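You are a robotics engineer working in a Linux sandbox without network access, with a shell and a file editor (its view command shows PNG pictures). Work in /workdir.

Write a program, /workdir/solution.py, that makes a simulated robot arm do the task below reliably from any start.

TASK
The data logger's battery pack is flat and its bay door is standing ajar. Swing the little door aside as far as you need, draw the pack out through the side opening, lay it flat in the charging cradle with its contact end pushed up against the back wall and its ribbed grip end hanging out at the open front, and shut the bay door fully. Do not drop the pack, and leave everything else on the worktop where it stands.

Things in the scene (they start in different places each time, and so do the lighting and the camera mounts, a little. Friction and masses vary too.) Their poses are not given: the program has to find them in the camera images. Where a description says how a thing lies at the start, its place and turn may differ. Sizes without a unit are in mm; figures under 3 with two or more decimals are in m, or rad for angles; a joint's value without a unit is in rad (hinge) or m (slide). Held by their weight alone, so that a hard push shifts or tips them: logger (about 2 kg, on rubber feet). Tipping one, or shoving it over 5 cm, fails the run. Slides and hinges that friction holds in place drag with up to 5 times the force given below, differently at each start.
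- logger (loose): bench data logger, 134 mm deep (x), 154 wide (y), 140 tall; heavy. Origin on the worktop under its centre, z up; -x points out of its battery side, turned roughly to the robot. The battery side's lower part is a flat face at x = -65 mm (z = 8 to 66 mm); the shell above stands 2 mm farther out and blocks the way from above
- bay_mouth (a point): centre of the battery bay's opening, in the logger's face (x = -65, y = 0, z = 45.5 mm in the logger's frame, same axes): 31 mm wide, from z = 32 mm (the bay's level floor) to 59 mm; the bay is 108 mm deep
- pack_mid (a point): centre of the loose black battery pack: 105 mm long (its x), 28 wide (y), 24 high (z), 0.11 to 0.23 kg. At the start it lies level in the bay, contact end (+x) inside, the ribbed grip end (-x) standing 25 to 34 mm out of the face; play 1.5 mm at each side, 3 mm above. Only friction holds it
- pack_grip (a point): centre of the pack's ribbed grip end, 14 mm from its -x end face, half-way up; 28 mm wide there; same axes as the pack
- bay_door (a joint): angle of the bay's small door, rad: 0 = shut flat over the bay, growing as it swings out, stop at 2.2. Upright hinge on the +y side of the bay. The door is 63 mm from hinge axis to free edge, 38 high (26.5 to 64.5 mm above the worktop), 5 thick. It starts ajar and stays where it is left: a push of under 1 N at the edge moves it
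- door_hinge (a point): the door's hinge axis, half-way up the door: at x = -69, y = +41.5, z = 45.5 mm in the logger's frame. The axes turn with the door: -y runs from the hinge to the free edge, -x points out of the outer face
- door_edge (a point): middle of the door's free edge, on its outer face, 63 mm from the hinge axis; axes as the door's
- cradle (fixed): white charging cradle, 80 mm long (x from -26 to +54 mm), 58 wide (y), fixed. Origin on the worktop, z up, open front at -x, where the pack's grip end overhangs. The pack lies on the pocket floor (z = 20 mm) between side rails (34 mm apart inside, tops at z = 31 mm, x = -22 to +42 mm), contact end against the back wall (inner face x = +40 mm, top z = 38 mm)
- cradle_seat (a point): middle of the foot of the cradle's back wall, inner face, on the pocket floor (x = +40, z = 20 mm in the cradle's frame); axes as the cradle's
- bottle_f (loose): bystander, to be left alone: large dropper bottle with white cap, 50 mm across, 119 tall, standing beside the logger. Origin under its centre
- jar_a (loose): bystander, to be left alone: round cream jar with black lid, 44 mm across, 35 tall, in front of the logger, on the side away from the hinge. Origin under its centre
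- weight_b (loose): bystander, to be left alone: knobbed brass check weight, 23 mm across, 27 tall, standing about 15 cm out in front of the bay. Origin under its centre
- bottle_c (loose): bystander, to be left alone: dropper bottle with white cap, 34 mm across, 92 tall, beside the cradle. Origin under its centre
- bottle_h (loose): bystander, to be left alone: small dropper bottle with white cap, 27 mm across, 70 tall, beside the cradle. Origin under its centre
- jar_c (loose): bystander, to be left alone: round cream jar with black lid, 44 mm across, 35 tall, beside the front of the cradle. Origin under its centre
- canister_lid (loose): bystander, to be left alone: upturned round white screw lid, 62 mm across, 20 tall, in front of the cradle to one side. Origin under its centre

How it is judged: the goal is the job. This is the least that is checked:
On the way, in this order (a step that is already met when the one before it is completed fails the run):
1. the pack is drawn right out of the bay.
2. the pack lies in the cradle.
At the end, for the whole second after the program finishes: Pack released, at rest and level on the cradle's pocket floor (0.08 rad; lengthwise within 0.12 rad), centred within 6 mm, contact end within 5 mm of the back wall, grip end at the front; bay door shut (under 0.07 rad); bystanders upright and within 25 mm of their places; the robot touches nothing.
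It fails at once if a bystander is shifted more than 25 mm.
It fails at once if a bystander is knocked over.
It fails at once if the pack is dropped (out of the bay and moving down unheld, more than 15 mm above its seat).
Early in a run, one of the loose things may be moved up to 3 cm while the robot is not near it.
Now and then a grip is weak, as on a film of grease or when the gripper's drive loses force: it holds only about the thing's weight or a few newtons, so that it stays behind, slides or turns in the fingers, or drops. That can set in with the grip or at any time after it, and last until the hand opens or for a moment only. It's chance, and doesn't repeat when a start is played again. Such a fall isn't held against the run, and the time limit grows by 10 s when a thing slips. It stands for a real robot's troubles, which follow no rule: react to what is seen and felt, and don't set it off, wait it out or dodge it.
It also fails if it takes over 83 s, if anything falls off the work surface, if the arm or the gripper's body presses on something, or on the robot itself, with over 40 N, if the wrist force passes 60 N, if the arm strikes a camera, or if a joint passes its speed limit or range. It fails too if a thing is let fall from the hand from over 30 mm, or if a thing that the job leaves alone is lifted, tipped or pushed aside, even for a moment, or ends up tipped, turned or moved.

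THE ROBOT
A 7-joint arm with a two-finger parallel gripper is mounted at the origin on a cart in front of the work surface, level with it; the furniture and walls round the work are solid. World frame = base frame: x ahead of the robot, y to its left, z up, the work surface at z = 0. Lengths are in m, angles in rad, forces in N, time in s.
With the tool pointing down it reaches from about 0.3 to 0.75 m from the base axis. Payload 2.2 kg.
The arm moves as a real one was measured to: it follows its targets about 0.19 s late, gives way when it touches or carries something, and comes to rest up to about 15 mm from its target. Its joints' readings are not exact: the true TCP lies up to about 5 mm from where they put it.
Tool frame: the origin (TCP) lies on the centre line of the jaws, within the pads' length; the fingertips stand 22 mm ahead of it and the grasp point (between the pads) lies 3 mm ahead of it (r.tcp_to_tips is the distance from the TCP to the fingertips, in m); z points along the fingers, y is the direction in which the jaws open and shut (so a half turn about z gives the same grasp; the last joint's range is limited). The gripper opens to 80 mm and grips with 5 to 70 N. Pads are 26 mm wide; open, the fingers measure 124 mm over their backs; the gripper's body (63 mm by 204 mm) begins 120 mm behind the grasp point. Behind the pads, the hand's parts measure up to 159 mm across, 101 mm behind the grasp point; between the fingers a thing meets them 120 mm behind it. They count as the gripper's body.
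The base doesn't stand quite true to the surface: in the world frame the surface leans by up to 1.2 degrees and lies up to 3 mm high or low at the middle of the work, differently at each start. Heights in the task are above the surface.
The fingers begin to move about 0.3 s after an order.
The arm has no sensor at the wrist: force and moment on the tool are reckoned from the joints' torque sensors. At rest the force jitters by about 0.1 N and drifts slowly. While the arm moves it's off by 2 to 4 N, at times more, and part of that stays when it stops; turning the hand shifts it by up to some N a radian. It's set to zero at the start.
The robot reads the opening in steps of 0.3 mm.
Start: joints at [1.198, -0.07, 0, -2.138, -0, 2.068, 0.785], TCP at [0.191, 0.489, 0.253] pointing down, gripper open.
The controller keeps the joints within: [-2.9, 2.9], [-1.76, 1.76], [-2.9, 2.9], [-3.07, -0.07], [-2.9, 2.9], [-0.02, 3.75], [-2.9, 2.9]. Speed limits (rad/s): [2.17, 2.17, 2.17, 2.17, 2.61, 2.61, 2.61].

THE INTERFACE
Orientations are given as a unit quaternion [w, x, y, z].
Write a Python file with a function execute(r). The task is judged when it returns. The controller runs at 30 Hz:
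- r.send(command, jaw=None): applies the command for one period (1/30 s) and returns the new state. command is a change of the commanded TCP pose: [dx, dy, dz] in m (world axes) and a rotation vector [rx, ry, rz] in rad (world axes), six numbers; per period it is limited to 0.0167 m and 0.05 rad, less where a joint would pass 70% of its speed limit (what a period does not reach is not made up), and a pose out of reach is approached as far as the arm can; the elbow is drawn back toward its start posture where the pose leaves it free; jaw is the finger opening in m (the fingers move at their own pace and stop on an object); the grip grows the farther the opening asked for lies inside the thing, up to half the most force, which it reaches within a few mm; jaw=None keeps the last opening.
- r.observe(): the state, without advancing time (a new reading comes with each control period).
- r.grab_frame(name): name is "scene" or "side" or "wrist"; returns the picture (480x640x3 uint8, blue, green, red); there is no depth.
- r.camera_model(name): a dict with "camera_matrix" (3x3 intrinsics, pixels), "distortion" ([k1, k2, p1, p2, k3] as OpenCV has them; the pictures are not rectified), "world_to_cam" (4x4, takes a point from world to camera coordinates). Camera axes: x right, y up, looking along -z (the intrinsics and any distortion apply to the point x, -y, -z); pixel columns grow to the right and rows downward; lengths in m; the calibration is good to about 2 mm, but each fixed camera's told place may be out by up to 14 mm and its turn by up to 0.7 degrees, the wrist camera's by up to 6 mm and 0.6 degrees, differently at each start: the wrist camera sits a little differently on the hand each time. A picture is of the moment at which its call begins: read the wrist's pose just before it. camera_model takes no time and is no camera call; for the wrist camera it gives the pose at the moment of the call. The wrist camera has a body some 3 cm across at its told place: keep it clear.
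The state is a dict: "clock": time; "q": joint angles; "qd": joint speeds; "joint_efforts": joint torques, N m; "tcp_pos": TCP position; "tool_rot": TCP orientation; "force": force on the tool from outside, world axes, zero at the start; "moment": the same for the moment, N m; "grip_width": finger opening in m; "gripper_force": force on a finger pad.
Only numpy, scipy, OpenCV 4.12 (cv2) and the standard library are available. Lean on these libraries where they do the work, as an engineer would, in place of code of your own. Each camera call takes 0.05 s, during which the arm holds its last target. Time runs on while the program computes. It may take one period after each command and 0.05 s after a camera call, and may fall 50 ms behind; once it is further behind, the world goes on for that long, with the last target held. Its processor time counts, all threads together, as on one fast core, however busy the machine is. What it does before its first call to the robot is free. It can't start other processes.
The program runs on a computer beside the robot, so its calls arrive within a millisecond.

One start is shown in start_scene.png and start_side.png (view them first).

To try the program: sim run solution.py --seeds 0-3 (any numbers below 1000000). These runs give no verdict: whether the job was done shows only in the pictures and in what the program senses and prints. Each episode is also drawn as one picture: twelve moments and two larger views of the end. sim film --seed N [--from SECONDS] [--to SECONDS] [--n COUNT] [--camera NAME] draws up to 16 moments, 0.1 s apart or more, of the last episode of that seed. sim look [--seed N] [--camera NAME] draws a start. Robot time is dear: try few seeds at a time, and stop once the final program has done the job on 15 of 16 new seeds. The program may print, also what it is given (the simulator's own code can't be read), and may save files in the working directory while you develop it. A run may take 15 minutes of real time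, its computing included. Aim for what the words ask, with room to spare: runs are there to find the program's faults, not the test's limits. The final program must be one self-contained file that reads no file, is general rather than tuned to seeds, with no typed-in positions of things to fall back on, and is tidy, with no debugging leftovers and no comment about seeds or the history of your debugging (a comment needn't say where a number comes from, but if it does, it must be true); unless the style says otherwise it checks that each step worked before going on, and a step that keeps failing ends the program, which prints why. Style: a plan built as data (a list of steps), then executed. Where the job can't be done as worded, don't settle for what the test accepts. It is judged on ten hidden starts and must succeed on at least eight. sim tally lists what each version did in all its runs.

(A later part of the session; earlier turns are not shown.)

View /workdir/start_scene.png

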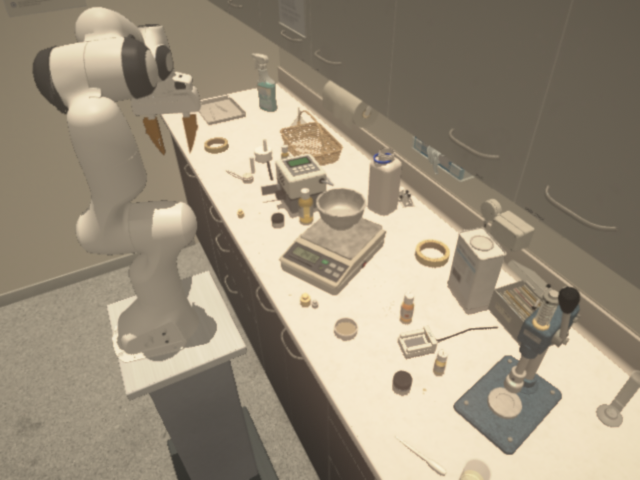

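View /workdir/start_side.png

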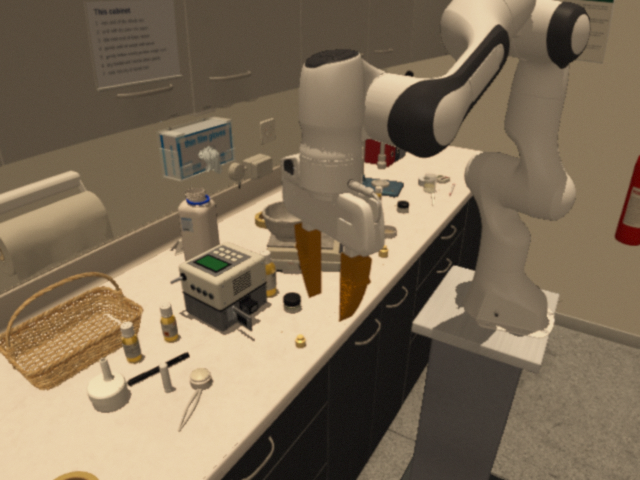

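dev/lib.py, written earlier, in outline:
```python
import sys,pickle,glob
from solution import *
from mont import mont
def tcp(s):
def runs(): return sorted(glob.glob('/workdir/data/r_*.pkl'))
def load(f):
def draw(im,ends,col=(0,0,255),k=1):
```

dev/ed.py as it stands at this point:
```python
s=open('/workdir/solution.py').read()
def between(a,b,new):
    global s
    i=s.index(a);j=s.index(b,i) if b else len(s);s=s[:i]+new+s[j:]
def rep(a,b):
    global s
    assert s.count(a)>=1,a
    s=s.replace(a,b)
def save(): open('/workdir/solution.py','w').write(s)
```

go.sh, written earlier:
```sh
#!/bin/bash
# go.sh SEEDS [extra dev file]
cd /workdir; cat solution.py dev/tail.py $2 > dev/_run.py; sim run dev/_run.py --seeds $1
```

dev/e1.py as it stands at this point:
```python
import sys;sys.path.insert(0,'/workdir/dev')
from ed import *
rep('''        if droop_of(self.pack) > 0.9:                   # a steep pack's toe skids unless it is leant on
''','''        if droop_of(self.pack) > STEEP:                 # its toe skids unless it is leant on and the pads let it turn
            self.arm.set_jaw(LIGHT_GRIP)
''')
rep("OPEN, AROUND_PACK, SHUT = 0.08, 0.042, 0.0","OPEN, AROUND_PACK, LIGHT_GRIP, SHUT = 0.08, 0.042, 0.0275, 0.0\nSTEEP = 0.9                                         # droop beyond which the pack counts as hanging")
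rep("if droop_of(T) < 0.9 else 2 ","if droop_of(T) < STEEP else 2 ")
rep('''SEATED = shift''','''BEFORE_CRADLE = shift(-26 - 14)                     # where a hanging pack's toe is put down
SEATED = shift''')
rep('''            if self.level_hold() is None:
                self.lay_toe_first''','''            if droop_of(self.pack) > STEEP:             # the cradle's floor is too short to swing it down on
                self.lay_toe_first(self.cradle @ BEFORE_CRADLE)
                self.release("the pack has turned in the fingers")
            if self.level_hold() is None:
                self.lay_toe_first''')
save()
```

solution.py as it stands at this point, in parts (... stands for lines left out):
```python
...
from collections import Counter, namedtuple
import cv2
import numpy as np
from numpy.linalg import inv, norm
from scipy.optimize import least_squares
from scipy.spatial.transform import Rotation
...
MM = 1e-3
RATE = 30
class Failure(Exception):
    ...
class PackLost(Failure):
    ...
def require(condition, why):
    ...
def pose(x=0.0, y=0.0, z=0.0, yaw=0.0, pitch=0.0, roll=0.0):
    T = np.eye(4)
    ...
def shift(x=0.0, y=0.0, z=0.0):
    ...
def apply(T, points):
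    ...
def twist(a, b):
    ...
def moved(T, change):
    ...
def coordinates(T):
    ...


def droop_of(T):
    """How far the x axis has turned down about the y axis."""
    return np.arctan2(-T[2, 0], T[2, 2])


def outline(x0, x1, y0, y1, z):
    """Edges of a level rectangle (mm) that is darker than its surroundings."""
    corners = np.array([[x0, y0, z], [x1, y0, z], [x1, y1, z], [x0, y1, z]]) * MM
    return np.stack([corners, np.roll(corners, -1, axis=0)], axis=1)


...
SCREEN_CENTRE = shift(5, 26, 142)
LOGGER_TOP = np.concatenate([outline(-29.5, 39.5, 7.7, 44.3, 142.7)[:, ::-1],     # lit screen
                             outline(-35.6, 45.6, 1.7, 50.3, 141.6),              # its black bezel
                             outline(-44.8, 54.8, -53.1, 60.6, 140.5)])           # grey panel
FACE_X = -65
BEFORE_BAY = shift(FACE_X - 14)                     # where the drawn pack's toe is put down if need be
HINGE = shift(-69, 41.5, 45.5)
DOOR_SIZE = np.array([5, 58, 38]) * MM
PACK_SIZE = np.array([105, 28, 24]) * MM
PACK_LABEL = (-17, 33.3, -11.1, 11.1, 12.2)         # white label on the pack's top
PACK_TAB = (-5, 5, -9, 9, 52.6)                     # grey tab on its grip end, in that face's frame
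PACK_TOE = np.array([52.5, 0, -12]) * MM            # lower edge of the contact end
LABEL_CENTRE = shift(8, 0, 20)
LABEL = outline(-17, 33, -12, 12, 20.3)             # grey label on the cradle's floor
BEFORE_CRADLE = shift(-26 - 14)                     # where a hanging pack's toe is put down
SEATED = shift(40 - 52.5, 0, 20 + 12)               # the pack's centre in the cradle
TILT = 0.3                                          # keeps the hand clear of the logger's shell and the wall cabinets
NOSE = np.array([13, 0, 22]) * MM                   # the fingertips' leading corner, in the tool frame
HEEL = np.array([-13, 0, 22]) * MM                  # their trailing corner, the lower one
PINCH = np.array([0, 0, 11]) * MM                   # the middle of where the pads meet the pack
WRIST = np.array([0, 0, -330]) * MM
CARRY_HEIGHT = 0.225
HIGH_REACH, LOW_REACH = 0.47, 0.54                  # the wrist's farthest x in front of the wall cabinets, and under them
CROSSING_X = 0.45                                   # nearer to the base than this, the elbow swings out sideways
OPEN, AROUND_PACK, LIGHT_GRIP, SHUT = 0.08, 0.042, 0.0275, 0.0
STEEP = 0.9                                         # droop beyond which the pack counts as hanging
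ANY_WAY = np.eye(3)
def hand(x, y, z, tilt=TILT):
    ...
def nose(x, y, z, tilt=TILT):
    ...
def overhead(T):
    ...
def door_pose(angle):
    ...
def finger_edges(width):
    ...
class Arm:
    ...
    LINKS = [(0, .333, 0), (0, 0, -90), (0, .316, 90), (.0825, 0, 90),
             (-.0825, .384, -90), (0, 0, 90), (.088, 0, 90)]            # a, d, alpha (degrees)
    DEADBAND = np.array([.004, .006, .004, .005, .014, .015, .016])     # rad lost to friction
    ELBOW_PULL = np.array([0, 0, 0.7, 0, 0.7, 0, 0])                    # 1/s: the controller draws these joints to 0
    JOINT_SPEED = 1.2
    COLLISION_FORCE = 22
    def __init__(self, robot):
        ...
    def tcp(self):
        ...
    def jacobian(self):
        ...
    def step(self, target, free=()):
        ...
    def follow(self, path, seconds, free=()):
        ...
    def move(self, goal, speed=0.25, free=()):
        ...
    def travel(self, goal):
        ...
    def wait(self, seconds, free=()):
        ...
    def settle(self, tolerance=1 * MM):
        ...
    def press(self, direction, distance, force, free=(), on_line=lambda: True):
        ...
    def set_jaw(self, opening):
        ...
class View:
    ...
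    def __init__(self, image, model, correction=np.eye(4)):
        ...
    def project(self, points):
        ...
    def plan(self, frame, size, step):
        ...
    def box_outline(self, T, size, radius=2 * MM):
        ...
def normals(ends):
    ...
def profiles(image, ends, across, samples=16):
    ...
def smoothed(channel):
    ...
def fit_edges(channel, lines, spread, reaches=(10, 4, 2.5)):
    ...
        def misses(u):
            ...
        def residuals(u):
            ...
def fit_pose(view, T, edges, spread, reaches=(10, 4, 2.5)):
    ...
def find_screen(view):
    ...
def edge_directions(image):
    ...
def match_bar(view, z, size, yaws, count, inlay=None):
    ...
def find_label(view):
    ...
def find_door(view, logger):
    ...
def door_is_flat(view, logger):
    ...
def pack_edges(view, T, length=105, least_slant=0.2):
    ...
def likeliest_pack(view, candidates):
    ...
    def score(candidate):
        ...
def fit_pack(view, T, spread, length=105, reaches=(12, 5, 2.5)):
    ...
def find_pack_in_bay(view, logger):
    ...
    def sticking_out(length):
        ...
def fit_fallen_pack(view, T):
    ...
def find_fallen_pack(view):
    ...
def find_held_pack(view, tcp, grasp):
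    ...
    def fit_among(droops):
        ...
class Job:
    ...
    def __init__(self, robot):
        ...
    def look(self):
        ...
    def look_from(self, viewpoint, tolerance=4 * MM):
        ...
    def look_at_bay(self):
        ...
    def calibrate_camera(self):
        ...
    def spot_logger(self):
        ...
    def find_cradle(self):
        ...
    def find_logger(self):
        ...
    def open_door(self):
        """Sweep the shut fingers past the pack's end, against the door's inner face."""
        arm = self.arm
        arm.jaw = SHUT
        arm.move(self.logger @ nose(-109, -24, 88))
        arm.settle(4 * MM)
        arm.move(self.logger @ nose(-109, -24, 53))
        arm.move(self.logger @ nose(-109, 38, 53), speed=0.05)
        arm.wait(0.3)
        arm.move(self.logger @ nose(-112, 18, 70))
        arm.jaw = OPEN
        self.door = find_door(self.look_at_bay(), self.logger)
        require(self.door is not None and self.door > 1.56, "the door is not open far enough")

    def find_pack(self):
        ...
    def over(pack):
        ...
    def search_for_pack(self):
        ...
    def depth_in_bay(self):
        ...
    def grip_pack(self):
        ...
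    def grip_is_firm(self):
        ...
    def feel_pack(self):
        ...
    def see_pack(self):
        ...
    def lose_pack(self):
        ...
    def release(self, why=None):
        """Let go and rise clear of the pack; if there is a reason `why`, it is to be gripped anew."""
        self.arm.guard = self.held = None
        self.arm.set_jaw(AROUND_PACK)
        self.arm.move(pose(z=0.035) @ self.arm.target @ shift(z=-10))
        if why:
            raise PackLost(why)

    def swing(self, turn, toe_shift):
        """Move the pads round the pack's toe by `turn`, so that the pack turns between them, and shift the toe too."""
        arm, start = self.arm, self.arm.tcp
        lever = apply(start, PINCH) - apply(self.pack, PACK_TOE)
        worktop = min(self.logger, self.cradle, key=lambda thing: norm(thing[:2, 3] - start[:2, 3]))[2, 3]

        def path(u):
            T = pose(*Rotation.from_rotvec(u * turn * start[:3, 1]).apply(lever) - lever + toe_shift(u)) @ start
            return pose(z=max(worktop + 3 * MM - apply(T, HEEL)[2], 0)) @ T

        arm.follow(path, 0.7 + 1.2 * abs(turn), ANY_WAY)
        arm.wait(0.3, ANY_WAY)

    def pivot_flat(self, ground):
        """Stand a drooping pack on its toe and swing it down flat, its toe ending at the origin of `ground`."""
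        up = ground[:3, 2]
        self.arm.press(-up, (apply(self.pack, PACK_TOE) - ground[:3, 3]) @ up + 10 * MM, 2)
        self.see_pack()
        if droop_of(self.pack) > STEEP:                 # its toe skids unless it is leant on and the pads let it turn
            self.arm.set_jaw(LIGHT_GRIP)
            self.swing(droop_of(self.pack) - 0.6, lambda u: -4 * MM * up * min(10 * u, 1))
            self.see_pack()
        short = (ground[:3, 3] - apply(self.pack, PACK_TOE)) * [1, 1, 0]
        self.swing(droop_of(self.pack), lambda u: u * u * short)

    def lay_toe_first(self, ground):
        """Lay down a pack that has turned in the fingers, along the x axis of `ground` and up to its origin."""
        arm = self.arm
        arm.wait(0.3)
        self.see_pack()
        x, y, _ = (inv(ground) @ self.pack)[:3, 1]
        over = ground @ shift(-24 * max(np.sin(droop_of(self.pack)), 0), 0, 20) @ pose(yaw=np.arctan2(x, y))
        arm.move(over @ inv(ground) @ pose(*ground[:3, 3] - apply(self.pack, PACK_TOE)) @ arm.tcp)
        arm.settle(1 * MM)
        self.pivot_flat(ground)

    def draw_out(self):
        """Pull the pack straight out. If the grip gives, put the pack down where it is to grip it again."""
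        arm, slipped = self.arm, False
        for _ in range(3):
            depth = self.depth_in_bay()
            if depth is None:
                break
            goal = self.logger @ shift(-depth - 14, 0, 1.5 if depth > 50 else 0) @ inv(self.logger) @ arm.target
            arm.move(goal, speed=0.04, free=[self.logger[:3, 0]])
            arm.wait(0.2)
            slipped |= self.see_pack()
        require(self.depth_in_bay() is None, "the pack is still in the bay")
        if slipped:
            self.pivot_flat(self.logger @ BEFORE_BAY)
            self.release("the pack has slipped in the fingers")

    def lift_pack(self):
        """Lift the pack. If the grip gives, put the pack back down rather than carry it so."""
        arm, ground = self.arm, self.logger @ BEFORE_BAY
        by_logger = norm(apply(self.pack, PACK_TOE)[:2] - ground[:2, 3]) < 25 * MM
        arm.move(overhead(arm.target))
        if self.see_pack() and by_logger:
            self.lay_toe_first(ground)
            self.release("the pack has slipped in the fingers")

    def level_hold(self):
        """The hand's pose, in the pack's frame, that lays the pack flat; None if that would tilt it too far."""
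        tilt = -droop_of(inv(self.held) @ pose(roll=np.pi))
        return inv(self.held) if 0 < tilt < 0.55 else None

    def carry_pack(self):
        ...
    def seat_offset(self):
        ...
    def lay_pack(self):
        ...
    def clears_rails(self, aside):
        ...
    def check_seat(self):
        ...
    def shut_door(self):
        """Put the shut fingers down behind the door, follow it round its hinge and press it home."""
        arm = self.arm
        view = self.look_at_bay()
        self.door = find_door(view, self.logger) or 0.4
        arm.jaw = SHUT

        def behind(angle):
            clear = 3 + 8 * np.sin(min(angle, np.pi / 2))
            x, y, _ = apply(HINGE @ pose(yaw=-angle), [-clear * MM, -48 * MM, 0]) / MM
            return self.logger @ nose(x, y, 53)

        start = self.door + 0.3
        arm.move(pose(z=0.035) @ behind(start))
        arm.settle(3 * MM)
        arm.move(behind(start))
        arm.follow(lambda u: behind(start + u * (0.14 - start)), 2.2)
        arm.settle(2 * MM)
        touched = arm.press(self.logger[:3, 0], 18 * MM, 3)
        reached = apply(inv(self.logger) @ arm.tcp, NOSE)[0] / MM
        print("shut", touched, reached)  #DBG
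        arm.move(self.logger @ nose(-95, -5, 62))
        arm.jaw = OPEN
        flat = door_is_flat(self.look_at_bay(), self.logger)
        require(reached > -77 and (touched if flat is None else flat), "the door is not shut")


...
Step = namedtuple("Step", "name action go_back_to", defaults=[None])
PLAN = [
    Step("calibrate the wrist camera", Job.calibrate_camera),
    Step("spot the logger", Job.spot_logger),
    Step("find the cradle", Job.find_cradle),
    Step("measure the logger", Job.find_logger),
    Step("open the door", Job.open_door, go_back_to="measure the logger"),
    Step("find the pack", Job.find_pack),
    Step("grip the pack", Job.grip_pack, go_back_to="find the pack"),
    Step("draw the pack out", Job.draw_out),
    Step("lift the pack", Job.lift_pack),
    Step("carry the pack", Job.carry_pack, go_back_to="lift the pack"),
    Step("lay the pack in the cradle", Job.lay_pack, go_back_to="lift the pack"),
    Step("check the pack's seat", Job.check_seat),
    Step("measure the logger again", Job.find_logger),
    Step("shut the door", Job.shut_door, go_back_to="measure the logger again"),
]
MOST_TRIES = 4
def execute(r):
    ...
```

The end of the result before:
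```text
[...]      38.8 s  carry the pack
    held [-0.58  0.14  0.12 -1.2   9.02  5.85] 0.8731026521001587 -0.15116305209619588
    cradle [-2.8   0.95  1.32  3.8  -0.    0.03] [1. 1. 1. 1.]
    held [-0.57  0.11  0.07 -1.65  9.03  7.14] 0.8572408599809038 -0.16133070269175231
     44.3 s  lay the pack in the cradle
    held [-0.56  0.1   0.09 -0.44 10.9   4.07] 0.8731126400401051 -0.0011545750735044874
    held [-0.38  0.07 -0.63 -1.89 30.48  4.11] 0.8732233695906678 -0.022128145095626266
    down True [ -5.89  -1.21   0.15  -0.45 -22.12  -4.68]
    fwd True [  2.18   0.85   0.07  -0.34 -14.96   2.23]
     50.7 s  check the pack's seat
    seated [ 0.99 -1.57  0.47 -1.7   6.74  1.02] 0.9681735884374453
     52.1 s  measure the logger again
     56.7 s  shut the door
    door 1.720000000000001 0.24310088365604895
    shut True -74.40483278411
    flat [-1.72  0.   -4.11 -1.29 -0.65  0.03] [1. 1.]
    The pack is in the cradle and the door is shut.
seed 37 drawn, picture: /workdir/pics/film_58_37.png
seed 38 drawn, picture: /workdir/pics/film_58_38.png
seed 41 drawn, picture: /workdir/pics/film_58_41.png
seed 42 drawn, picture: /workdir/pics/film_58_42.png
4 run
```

```bash
cd /workdir && sim film --seed 37 --from 27.5 --to 36.5 --n 16 --camera side; python3 - <<'E'
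import sys;sys.path.insert(0,'dev')
from lib import *
vs,log=load('data/r_1799217156.303_d33a.pkl')
for i,l in enumerate(log):
    s=l[0]
    if (26.5<s['clock']<35.5) and i%6==0: print(round(s['clock'],2),s['tcp_pos']*1000,s['force'],l[3][:3]*1000,round(s['gripper_force'],1))
ims=[overlay(vs[i],vs[i+1].j) for i in range(len(vs)-1) if 23<vs[i].s['clock']<41]
m=mont(ims[:6],3);cv2.imwrite('pics/a.png',cv2.resize(m,None,fx=.75,fy=.75,interpolation=cv2.INTER_AREA))
E
```

View /workdir/pics/a.png

```text
picture: /workdir/pics/part_6_37.png
26.65 [503.52 382.01 121.51] [ 3.68  5.26 -2.51] [-1.59 -1.35  0.12] 35.0
26.85 [503.17 381.58 121.6 ] [ 3.85  5.3  -2.53] [-1.24 -0.92 -0.18] 35.0
27.05 [502.25 380.73 119.42] [ 4.46  4.64 -2.24] [-0.32 -0.07 -0.34] 35.0
27.25 [500.83 379.26 116.39] [ 5.08  5.17 -1.78] [ 1.1   1.4  -0.37] 35.0
27.45 [499.58 378.26 112.88] [ 5.49  5.52 -1.95] [2.35 2.4  0.12] 35.0
27.65 [500.19 378.82 110.02] [ 5.11  4.57 -1.5 ] [ 1.74  1.84 -0.02] 35.0
27.85 [500.79 379.39 107.79] [ 5.52  4.09 -1.9 ] [ 1.15  1.27 -0.79] 35.0
28.05 [501.17 379.8  105.15] [ 5.65  3.78 -2.31] [ 0.76  0.86 -1.15] 35.0
28.25 [501.47 380.09 102.48] [ 4.81  3.56 -3.18] [ 0.46  0.57 -1.48] 35.0
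28.45 [502.07 380.29 101.37] [ 4.1   3.06 -0.71] [-0.14  0.37 -3.37] 35.0
28.65 [502.27 380.46 101.28] [3.57 2.67 0.11] [-0.34  0.2  -2.88] 35.0
29.08 [502.18 380.72 101.47] [ 4.2   3.39 -2.25] [-0.25 -0.06 -0.2 ] 35.0
29.28 [502.2  380.53 101.43] [ 4.14  3.45 -2.77] [-0.27  0.13 -0.08] 11.5
29.48 [502.05 380.53 101.41] [ 4.23  3.68 -2.67] [-0.12  0.13 -0.13] 3.9
29.68 [501.86 380.58 101.38] [ 4.42  3.36 -2.89] [-0.46  0.14  0.02] 3.9
29.88 [499.87 383.12 101.61] [ 4.82  3.59 -3.32] [-2.87 -1.44 -0.18] 3.9
30.08 [491.88 386.36 101.54] [ 5.61  4.95 -3.78] [-3.85 -2.68  0.37] 3.9
30.28 [479.05 390.21 103.53] [ 8.42  4.52 -2.53] [-3.61 -3.72  0.19] 3.9
30.48 [463.3  393.96 104.4 ] [ 7.38  4.67 -3.32] [-2.87 -4.12 -0.37] 3.9
30.68 [446.81 397.33 102.17] [ 6.4   4.05 -3.28] [-2.4  -3.91 -0.47] 3.9
30.88 [433.09 401.18 100.39] [7.59 4.56 4.98] [-4.16 -4.3  -3.67] 4.0
31.08 [421.39 405.01  99.63] [6.68 3.44 6.28] [-6.02 -5.1  -9.85] 4.3
31.28 [408.79 407.42  93.74] [6.48 4.29 8.26] [ -4.09  -5.12 -11.53] 5.2
31.48 [403.08 407.54  89.87] [7.28 5.5  9.7 ] [ -5.64  -3.61 -14.19] 5.7
31.68 [397.59 408.31  86.58] [ 5.73  7.38 10.15] [ -3.82  -3.56 -14.73] 6.2
31.88 [397.15 408.42  86.13] [ 6.1   7.93 10.12] [ -3.97  -3.54 -14.97] 6.3
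32.3 [397.48 409.22  86.82] [ 5.55  6.44 -0.83] [-2.5  -2.61 -8.46] 6.2
32.5 [397.14 409.08  86.95] [ 6.15  6.67 -2.56] [-2.48 -0.04 -0.71] 6.2
32.7 [393.47 411.33  86.75] [ 6.76  6.88 -1.26] [-4.6  -1.01 -0.91] 6.3
32.9 [385.5  414.92  86.63] [ 7.83  5.05 -0.13] [-4.37 -3.01 -2.56] 6.3
33.1 [378.8  417.13  86.33] [7.93 3.84 3.46] [-5.23 -3.71 -5.77] 6.3
33.3 [373.28 419.07  84.71] [6.45 3.3  8.58] [ -5.26  -4.73 -10.1 ] 6.5
33.5 [369.48 419.57  81.81] [ 5.11  4.01 10.83] [ -3.49  -5.25 -15.63] 6.9
33.7 [370.63 418.9   75.08] [ 3.6   4.23 11.72] [ -2.33  -5.7  -19.31] 6.8
33.9 [376.35 416.85  63.52] [ 5.24  5.06 11.08] [ -1.6   -5.78 -19.13] 6.2
34.1 [386.74 414.44  51.94] [ 6.34  4.71 10.42] [ -2.59  -6.19 -18.65] 6.0
34.3 [394.3  411.83  41.77] [ 2.67  5.15 10.36] [  0.06  -6.51 -16.53] 6.3
34.5 [404.93 406.04  39.74] [2.92 5.63 9.04] [ -2.26  -3.07 -15.5 ] 6.3
34.7 [407.43 404.93  39.71] [ 1.78  4.77 10.23] [ -0.88  -3.03 -15.27] 6.4
34.9 [407.34 404.97  39.69] [ 2.01  4.74 10.33] [ -0.5   -3.15 -15.23] 6.4
35.1 [407.4  404.92  39.71] [ 2.07  4.7  10.26] [ -0.65  -3.08 -15.26] 6.4
35.3 [406.21 400.51  32.2 ] [ 4.47  2.1  -0.28] [ 0.53  1.34 -7.74] 0.1
```

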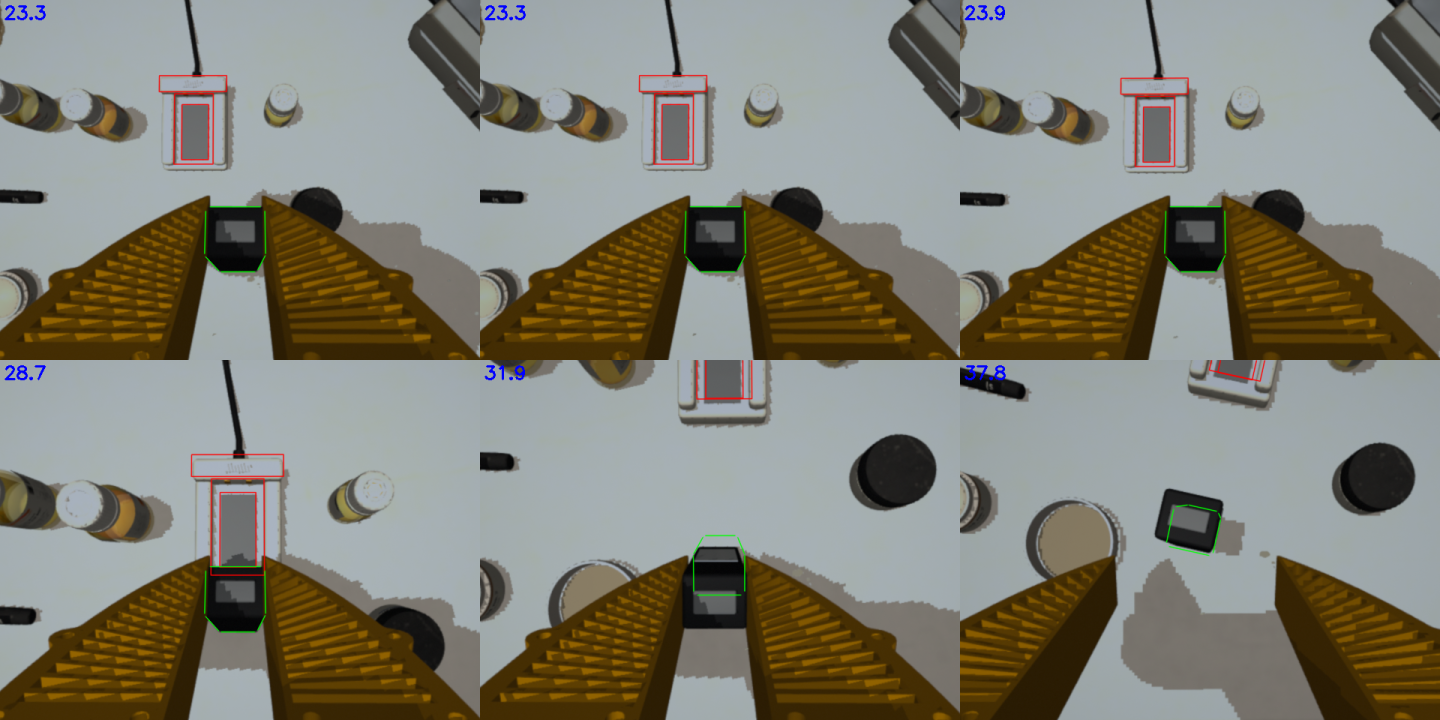

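```bash
cd /workdir && cat > dev/e1.py <<'E'
import sys;sys.path.insert(0,'/workdir/dev')
from ed import *
rep("0.08, 0.042, 0.0275, 0.0","0.08, 0.042, 0.0274, 0.0")
rep('''def outline(''','''def tilt_of(tcp):
    """How far the hand's fingers point forward of straight down."""
    return -droop_of(tcp @ pose(roll=np.pi))


def outline(''')
rep('''        tilt = -droop_of(inv(self.held) @ pose(roll=np.pi))
        return inv(self.held) if 0 < tilt < 0.55 else None
''','''        return inv(self.held) if 0 < tilt_of(inv(self.held)) < 0.55 else None
''')
between("    def swing","    def draw_out",'''    def swing(self, turn, toe_shift):
        """Move the pads round the pack's toe by `turn`, so that the pack turns between them, and shift the toe too."""
        arm, start = self.arm, self.arm.tcp
        lever = apply(start, PINCH) - apply(self.pack, PACK_TOE)
        worktop = min(self.logger, self.cradle, key=lambda thing: norm(thing[:2, 3] - start[:2, 3]))[2, 3]

        def path(u):
            upright = pose(*PINCH, pitch=u * min(TILT - tilt_of(start), 0)) @ pose(*-PINCH)
            around = Rotation.from_rotvec(u * turn * start[:3, 1]).apply(lever) - lever
            T = pose(*around + toe_shift(u)) @ start @ upright
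            return pose(z=max(worktop + 3 * MM - apply(T, HEEL)[2], 0)) @ T

        arm.follow(path, 0.7 + 1.2 * abs(turn), ANY_WAY)
        arm.wait(0.3, ANY_WAY)

    def pivot_flat(self, ground):
        """Stand a drooping pack on its toe and swing it down flat, its toe ending at the origin of `ground`."""
        up = ground[:3, 2]
        self.arm.press(-up, (apply(self.pack, PACK_TOE) - ground[:3, 3]) @ up + 10 * MM, 2)
        self.see_pack()
        if droop_of(self.pack) > STEEP:                 # its toe skids unless it is leant on and the pads let it turn
            self.arm.set_jaw(LIGHT_GRIP)
            self.swing(droop_of(self.pack) - 0.6, lambda u: -5 * MM * up * min(10 * u, 1))
            self.see_pack()
            require(droop_of(self.pack) < 1.2, "the pack has not swung down")
        short = (ground[:3, 3] - apply(self.pack, PACK_TOE)) * [1, 1, 0]
        self.swing(droop_of(self.pack), lambda u: u * u * short)

    def lay_toe_first(self, ground):
        """Lay down a pack that has turned in the fingers, along the x axis of `ground` and up to its origin."""
        arm = self.arm
        arm.wait(0.3)
        self.see_pack()
        droop, (x, y, _) = droop_of(self.pack), (inv(ground) @ self.pack)[:3, 1]
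        slant = pose(yaw=np.arctan2(x, y), pitch=np.clip(1.3 - droop, -0.35, 0))    # short of standing on end
        over = ground @ shift(-24 * max(np.sin(droop), 0), 0, 20) @ slant @ inv(ground)
        arm.move(over @ pose(*ground[:3, 3] - apply(self.pack, PACK_TOE)) @ arm.tcp)
        arm.settle(1.5 * MM)
        self.pivot_flat(ground)

''')
rep('''        arm.move(overhead(arm.target))
''','''        arm.jaw = SHUT
        arm.move(overhead(arm.target))
''')
save()
E
python3 dev/e1.py; python3 - <<'E'
from solution import *
h=hand(0,0,0,.6);print(tilt_of(h),tilt_of(h@pose(*PINCH,pitch=-.3)@pose(*-PINCH)),tilt_of(pose(pitch=-.2)@h))
P=pose(pitch=1.7);print(droop_of(P),droop_of(pose(pitch=-.35)@P))
E
rm -rf dev/claim_*; echo '[[6.3,0.5,0.02775,1],[6.3,0.5,0.02775,1],[3.0,0.5,0.02775,1],[6.3,99,0.02772,1]]' > dev/faults.json; dev/go.sh 37,43-45 dev/fault.py | grep -v -E "calibrate|spot the|qmin|^    logger|^    fallen.* 0\.[0-6][0-9]* "
```

```text
0.6 0.3 0.7999999999999999
1.7 1.3499999999999999
seed 37: ran (68.28 s, 1.2 s of it while the program computed)
  peaks (forces smoothed over 0.04 s; joint_speed as a share of its limit): {'wrist_N': 7.98, 'joint_speed': 0.41}
  printed:
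    data/r_1799217310.937_6b36.pkl
      0.0 s  find the cradle
    cradle [ 532.56  375.      0.68 -219.4     0.02    0.01]
      2.6 s  measure the logger
      5.9 s  open the door
    door 1.740000000000001 0.3321501565283442
     11.3 s  find the pack
    stub [-44.51   1.62  45.54   2.     0.06  -0.12] 29 0.9087086904013786
     11.5 s  grip the pack
    grip 0.026025 34.990234449505806 [  37.66    0.     20.83   -0.01 -301.41 3139.89]
     14.9 s  draw the pack out
    FAULT [6.3, 0.5, 0.02775, 1] 14.9167
    held [-1.32 -0.13 -1.79  1.65  4.67 -3.65] 0.9204225592553976 0.004732656720682158
     17.3 s  lift the pack
    held [-1.31 -0.12 -1.88  2.25  3.51 -3.28] 0.9363370875448118 -0.005448054073566117
     18.8 s  carry the pack
    held [  -63.36    -0.06    30.23    -0.24 -1794.58     0.06] 0.7615911670549464 1.7870601258112875
    cradle [-1.05 -0.89 -4.32 -1.48  0.02  0.01] [1. 1. 1. 1.]
    held [  -63.53    -0.13    30.65     1.06 -1796.26    -0.41] 0.7600144342534736 1.8062792120141427
     23.3 s  lay the pack in the cradle
    held [  -63.51    -0.09    30.63     0.42 -1795.9     -0.14] 0.7649624431499339 1.8009316884480127
    held [  -64.54    -0.07    32.73     1.39 -1798.84    -0.47] 0.7564760004643486 1.4508493141499006
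    held [ -16.59   -0.04   22.47    3.24 -635.3     0.87] 1.0 0.6402164418472788
     35.6 s  failed: the pack has turned in the fingers
     35.6 s  find the pack
    fallen [ 440.94  395.74    5.63 -219.48  -18.33   -4.47] 1.0 1.0
     36.8 s  grip the pack
    grip 0.026025 34.94771093130112 [   30.86     0.      18.71     1.87  -148.04 -3139.75]
     40.6 s  draw the pack out
     40.6 s  lift the pack
    held [ 0.3   0.41  0.24 -2.03  4.77  5.92] 0.8889046511906963 -0.0328362232175072
     42.2 s  carry the pack
    held [ 0.3   0.39  0.25 -1.72  5.26  5.95] 0.8889064438221435 -0.14500570705611843
    cradle [-2.79 -0.14  1.66  2.81 -0.02 -0.01] [0.88 1.   1.   1.  ]
    held [ 0.3   0.41  0.19 -1.86  6.65  5.79] 0.904782811351991 -0.15914882918433856
     45.3 s  lay the pack in the cradle
    held [ 0.47  0.43 -0.28 -1.93 19.68  5.75] 0.8889705461773802 -0.015722798077678384
    held [ 0.47  0.39 -0.48  0.04 28.93  3.31] 0.8414415875397153 -0.0094745859334598
    down True [-6.29  0.91 -2.82  0.52 -9.48  3.23]
    fwd True [ 1.11 -0.69  1.11  3.17 -5.3  -0.72]
     52.1 s  check the pack's seat
    seated [  0.59   1.28  -0.76  -4.3  -18.11  -2.09] 1.0
     53.5 s  measure the logger again
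     58.2 s  shut the door
    door 1.740000000000001 0.31773962531372224
    shut True -72.9605492670496
    flat [-1.25  0.   -0.79 -2.39 -0.09  0.  ] [0.88 1.  ]
    The pack is in the cradle and the door is shut.
seed 43: ran (75.59 s, 1.29 s of it while the program computed)
  peaks (forces smoothed over 0.04 s; joint_speed as a share of its limit): {'wrist_N': 11.06, 'joint_speed': 0.31}
  printed:
    data/r_1799217311.161_d38d.pkl
      0.0 s  find the cradle
    cradle [ 540.72 -352.     13.65  -41.77    0.     -0.01]
      3.8 s  measure the logger
      7.1 s  open the door
    door 1.660000000000001 0.28839442458347025
     12.7 s  find the pack
    stub [-40.44   3.33  45.36   2.16   0.08  -0.08] 25 0.8780497042590294
     12.9 s  grip the pack
    grip 0.026025 34.9290503868999 [  41.96    0.     22.22    1.   -299.81 3141.29]
     17.8 s  draw the pack out
    FAULT [6.3, 99, 0.02772, 1] 17.7833
    held [-2.4   0.59 -3.19 -5.01 45.28  9.15] 0.8241843678202802 -0.053818226147548255
     20.3 s  lift the pack
    held [-3.18  0.58 -1.73 -3.34  7.35 10.17] 0.9204835007928933 -0.022475055255127028
     21.8 s  carry the pack
    held [  -47.88     0.03    33.15    -0.81 -1358.22     0.6 ] 1.0 1.360051282575548
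    cradle [-2.   -0.3  -0.79  8.99  0.03 -0.  ] [1.   1.   0.94 1.  ]
    held [  -47.53     0.01    33.05    -0.41 -1352.2      0.4 ] 1.0 1.3588551381998453
     25.9 s  lay the pack in the cradle
    held [  -47.55     0.02    33.15    -0.73 -1351.76     0.65] 1.0 1.3514433681626388
    held [  -47.81     0.09    33.19    -1.52 -1356.18     1.23] 1.0 1.3015214080572846
      true force 2.7 0.02776
    held [ -17.35    0.09   19.89    2.04 -565.36    3.08] 1.0 0.5683945132973093
     36.5 s  failed: the pack has turned in the fingers
     36.5 s  find the pack
    fallen [ 444.31 -349.81   17.82  -19.24  -16.44   -9.22] 1.0 1.0
     37.3 s  grip the pack
    grip 0.026025 34.89984333515167 [   30.2      0.      17.94    -0.31  -149.33 -3140.93]
     41.3 s  draw the pack out
     41.3 s  lift the pack
     41.9 s  failed: the pack has slipped out of the fingers
     41.9 s  find the pack
    fallen [ 444.85 -350.38   17.46  -50.37  -18.79  -11.92] 1.0 1.0
     42.9 s  grip the pack
    grip 0.025678 34.94880750775337 [  29.73    0.     18.12   -0.2  -150.   3141.37]
     46.4 s  draw the pack out
     46.4 s  lift the pack
    held [  1.09  -0.55  -0.21   1.91  -2.93 -14.1 ] 0.8888501300665168 -0.019952777683637762
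     48.0 s  carry the pack
    held [  1.06  -0.57  -0.18   2.29  -4.42 -13.38] 0.8729704531472616 -0.13133914587471668
    cradle [ 0.07  1.88 -2.26  8.07 -0.02 -0.04] [1.   1.   0.94 1.  ]
    held [  1.02  -0.56  -0.22   0.6   -3.3  -14.46] 0.8888470774200862 -0.14816809669615663
     51.0 s  lay the pack in the cradle
    held [  1.14  -0.55  -0.38   2.17   6.33 -15.61] 0.8888834424965457 -0.01161399441251855
    held [  1.22  -0.57  -1.19  -0.91  33.85 -16.38] 0.88899187288067 -0.02975914303821463
    down True [ -5.99  -0.42  -3.9    0.91 -29.77  -5.31]
    fwd True [  1.96   0.07   0.95   0.33 -23.79  -1.93]
     58.3 s  check the pack's seat
    seated [ 1.1  -0.89  0.93 -1.34  7.83 -3.73] 1.0
     59.7 s  measure the logger again
     64.0 s  shut the door
    door 1.7600000000000011 0.3001300332636138
    shut True -71.73212252354453
    flat [-1.55 -0.   -2.57  4.86 -0.35  0.01] [1. 1.]
    The pack is in the cradle and the door is shut.
seed 44: ran (66.16 s, 0.97 s of it while the program computed)
  peaks (forces smoothed over 0.04 s; joint_speed as a share of its limit): {'wrist_N': 5.03, 'joint_speed': 0.34}
  printed:
    data/r_1799217311.107_7f49.pkl
      0.0 s  find the cradle
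    cradle [503.17 314.39  -2.52 -18.73  -0.02  -0.02]
      2.6 s  measure the logger
      5.8 s  open the door
    door 1.8400000000000012 0.2700453639454744
     11.2 s  find the pack
    stub [-43.53   2.11  45.19  -0.21   0.18  -0.1 ] 27 1.0
     11.5 s  grip the pack
    grip 0.026025 34.9958610534668 [  38.65    0.     21.04   -0.41 -301.37 3139.83]
     14.9 s  draw the pack out
    FAULT [6.3, 0.5, 0.02775, 1] 14.8833
    held [ 1.08 -0.18 -2.14  0.16 17.23 -1.54] 0.8281371861213819 -0.015603879360295446
     17.3 s  lift the pack
    held [ 0.86 -0.15 -1.74 -1.64  5.04 -1.66] 0.9045314501781054 -0.01387048840846386
     18.8 s  carry the pack
    held [  -0.69    0.07    3.03   -1.5  -109.75    2.41] 0.8753717882328886 0.10681041367343179
    cradle [-4.29  0.64  0.26  5.98 -0.08 -0.07] [1. 1. 1. 1.]
    held [  -44.23     0.11    34.3     -1.15 -1375.86     0.89] 0.8038120871437479 1.3797167935391508
     23.5 s  lay the pack in the cradle
    held [  -44.23     0.11    34.36    -0.99 -1375.52     0.61] 0.8038004143157668 1.378122526560161
    held [  -44.3      0.14    34.4     -1.64 -1376.97     1.17] 0.7678250475781502 1.299825845810567
    held [ -12.74   -0.16   23.42    7.77 -585.65    0.15] 0.9740512129498744 0.5885169648917826
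     34.0 s  failed: the pack has turned in the fingers
     34.0 s  find the pack
    fallen [406.33 316.57   5.73 -15.83 -19.99 -12.74] 1.0 1.0
     34.7 s  grip the pack
    grip 0.025678 34.99715209007263 [   30.68     0.      18.19     0.56  -148.53 -3137.78]
     38.6 s  draw the pack out
     38.6 s  lift the pack
    held [0.58 0.25 0.04 0.01 1.11 3.71] 0.9047872630402213 -0.028411824744976028
     40.3 s  carry the pack
    held [0.57 0.25 0.06 0.1  1.64 3.35] 0.9047891505558531 -0.14044382377862988
    cradle [-0.21  0.07  0.21 -0.53 -0.09 -0.01] [1. 1. 1. 1.]
    held [ 0.55  0.26  0.02 -0.94  4.16  4.41] 0.9047984833400958 -0.15554980645221292
     43.2 s  lay the pack in the cradle
    held [0.58 0.27 0.04 0.06 3.   3.4 ] 0.9047942024684438 -0.0010190528388485435
    held [ 0.73  0.29 -0.78 -0.45 26.57  2.66] 0.9048900510036904 -0.028356646756120468
    down True [ -5.48   1.22  -2.48   0.35 -28.16   3.  ]
    fwd True [  1.46  -0.16   0.37   0.99 -19.18  -3.07]
     50.0 s  check the pack's seat
    seated [ 0.41  1.42  0.13 -1.71 -6.9  -3.61] 0.952254739255761
     51.3 s  measure the logger again
     55.8 s  shut the door
    door 1.8400000000000012 0.27795446725717093
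    shut True -69.6952397736274
    flat [ 0.1  -0.   -3.06 -2.24 -0.52  0.02] [1. 1.]
    The pack is in the cradle and the door is shut.
seed 45: ran (68.13 s, 0.93 s of it while the program computed)
  peaks (forces smoothed over 0.04 s; joint_speed as a share of its limit): {'wrist_N': 8.34, 'joint_speed': 0.35}
  printed:
    data/r_1799217311.130_3fe0.pkl
      0.0 s  find the cradle
    cradle [ 575.76 -341.5     1.32   55.64   -0.02   -0.03]
      3.9 s  measure the logger
      7.4 s  open the door
    door 1.7800000000000011 0.2828290873766821
     12.8 s  find the pack
    stub [-43.17   2.59  44.04   0.35   0.16   0.05] 27 1.0
     13.1 s  grip the pack
    grip 0.026025 35.26226557787595 [  38.95    0.     21.69   -0.01 -301.85 3140.52]
     18.1 s  draw the pack out
    FAULT [3.0, 0.5, 0.02775, 1] 18.05
    held [ 0.26  0.96 -2.34 -5.47  1.87 21.31] 0.9204352790414174 -0.002115662340189081
     20.5 s  lift the pack
    held [  -34.6      0.09    29.7     -2.09 -1156.1      1.82] 0.7966596742508697 1.1507506299233836
    held [  -34.61     0.12    29.71    -2.41 -1156.21     1.91] 0.7966555026799191 1.1521987420459026
    held [  -34.73     0.1     29.94    -1.89 -1155.5      1.64] 0.7967115603386897 1.1474441721563156
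    held [ -13.45   -0.14   19.18    8.58 -578.62    0.37] 1.0 0.5836924220180659
     32.1 s  failed: the pack has slipped in the fingers
     32.1 s  find the pack
    fallen [412.01 341.39  15.8  178.75 -12.93   5.19] 1.0 1.0
     33.1 s  grip the pack
    grip 0.026025 35.000034123659134 [   29.93     0.      17.63    -0.63  -149.39 -3141.38]
     38.1 s  draw the pack out
     38.1 s  lift the pack
    held [-0.42  0.13 -0.01 -0.49  2.78  4.25] 0.8413503159306976 -0.02222646772841765
     39.7 s  carry the pack
    held [-0.46  0.06  0.07 -0.14  2.38  2.4 ] 0.8572096591805459 -0.1461763424520021
    cradle [-0.06  1.43  1.25 -1.82  0.03 -0.05] [1.   1.   0.94 1.  ]
    held [-0.48  0.05  0.02 -1.77  2.33  1.95] 0.8572069298336358 -0.15583009073887286
     44.9 s  lay the pack in the cradle
    held [-0.46  0.03  0.04  0.24  3.28  1.46] 0.8572155571312466 -0.0004738958993951137
    held [-0.4   0.04 -0.55 -2.08 12.28  1.  ] 0.8572712511644915 -0.010209412747434015
    down True [ -6.31  -0.57   0.71   0.19 -10.22  -3.57]
    fwd True [ 2.03  0.52  0.49  1.   -2.83  0.77]
     51.6 s  check the pack's seat
    seated [ 1.17 -1.76  0.01  4.06  3.54 -1.24] 1.0
     52.9 s  measure the logger again
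     57.5 s  shut the door
    door 1.7800000000000011 0.24706301657162538
    shut True -73.33168149217138
    flat [-0.75  0.   -2.72 -8.84 -0.46  0.02] [0.69 1.  ]
    The pack is in the cradle and the door is shut.
seed 37 drawn, picture: /workdir/pics/film_62_37.png
seed 43 drawn, picture: /workdir/pics/film_62_43.png
seed 44 drawn, picture: /workdir/pics/film_62_44.png
seed 45 drawn, picture: /workdir/pics/film_62_45.png
4 run
```

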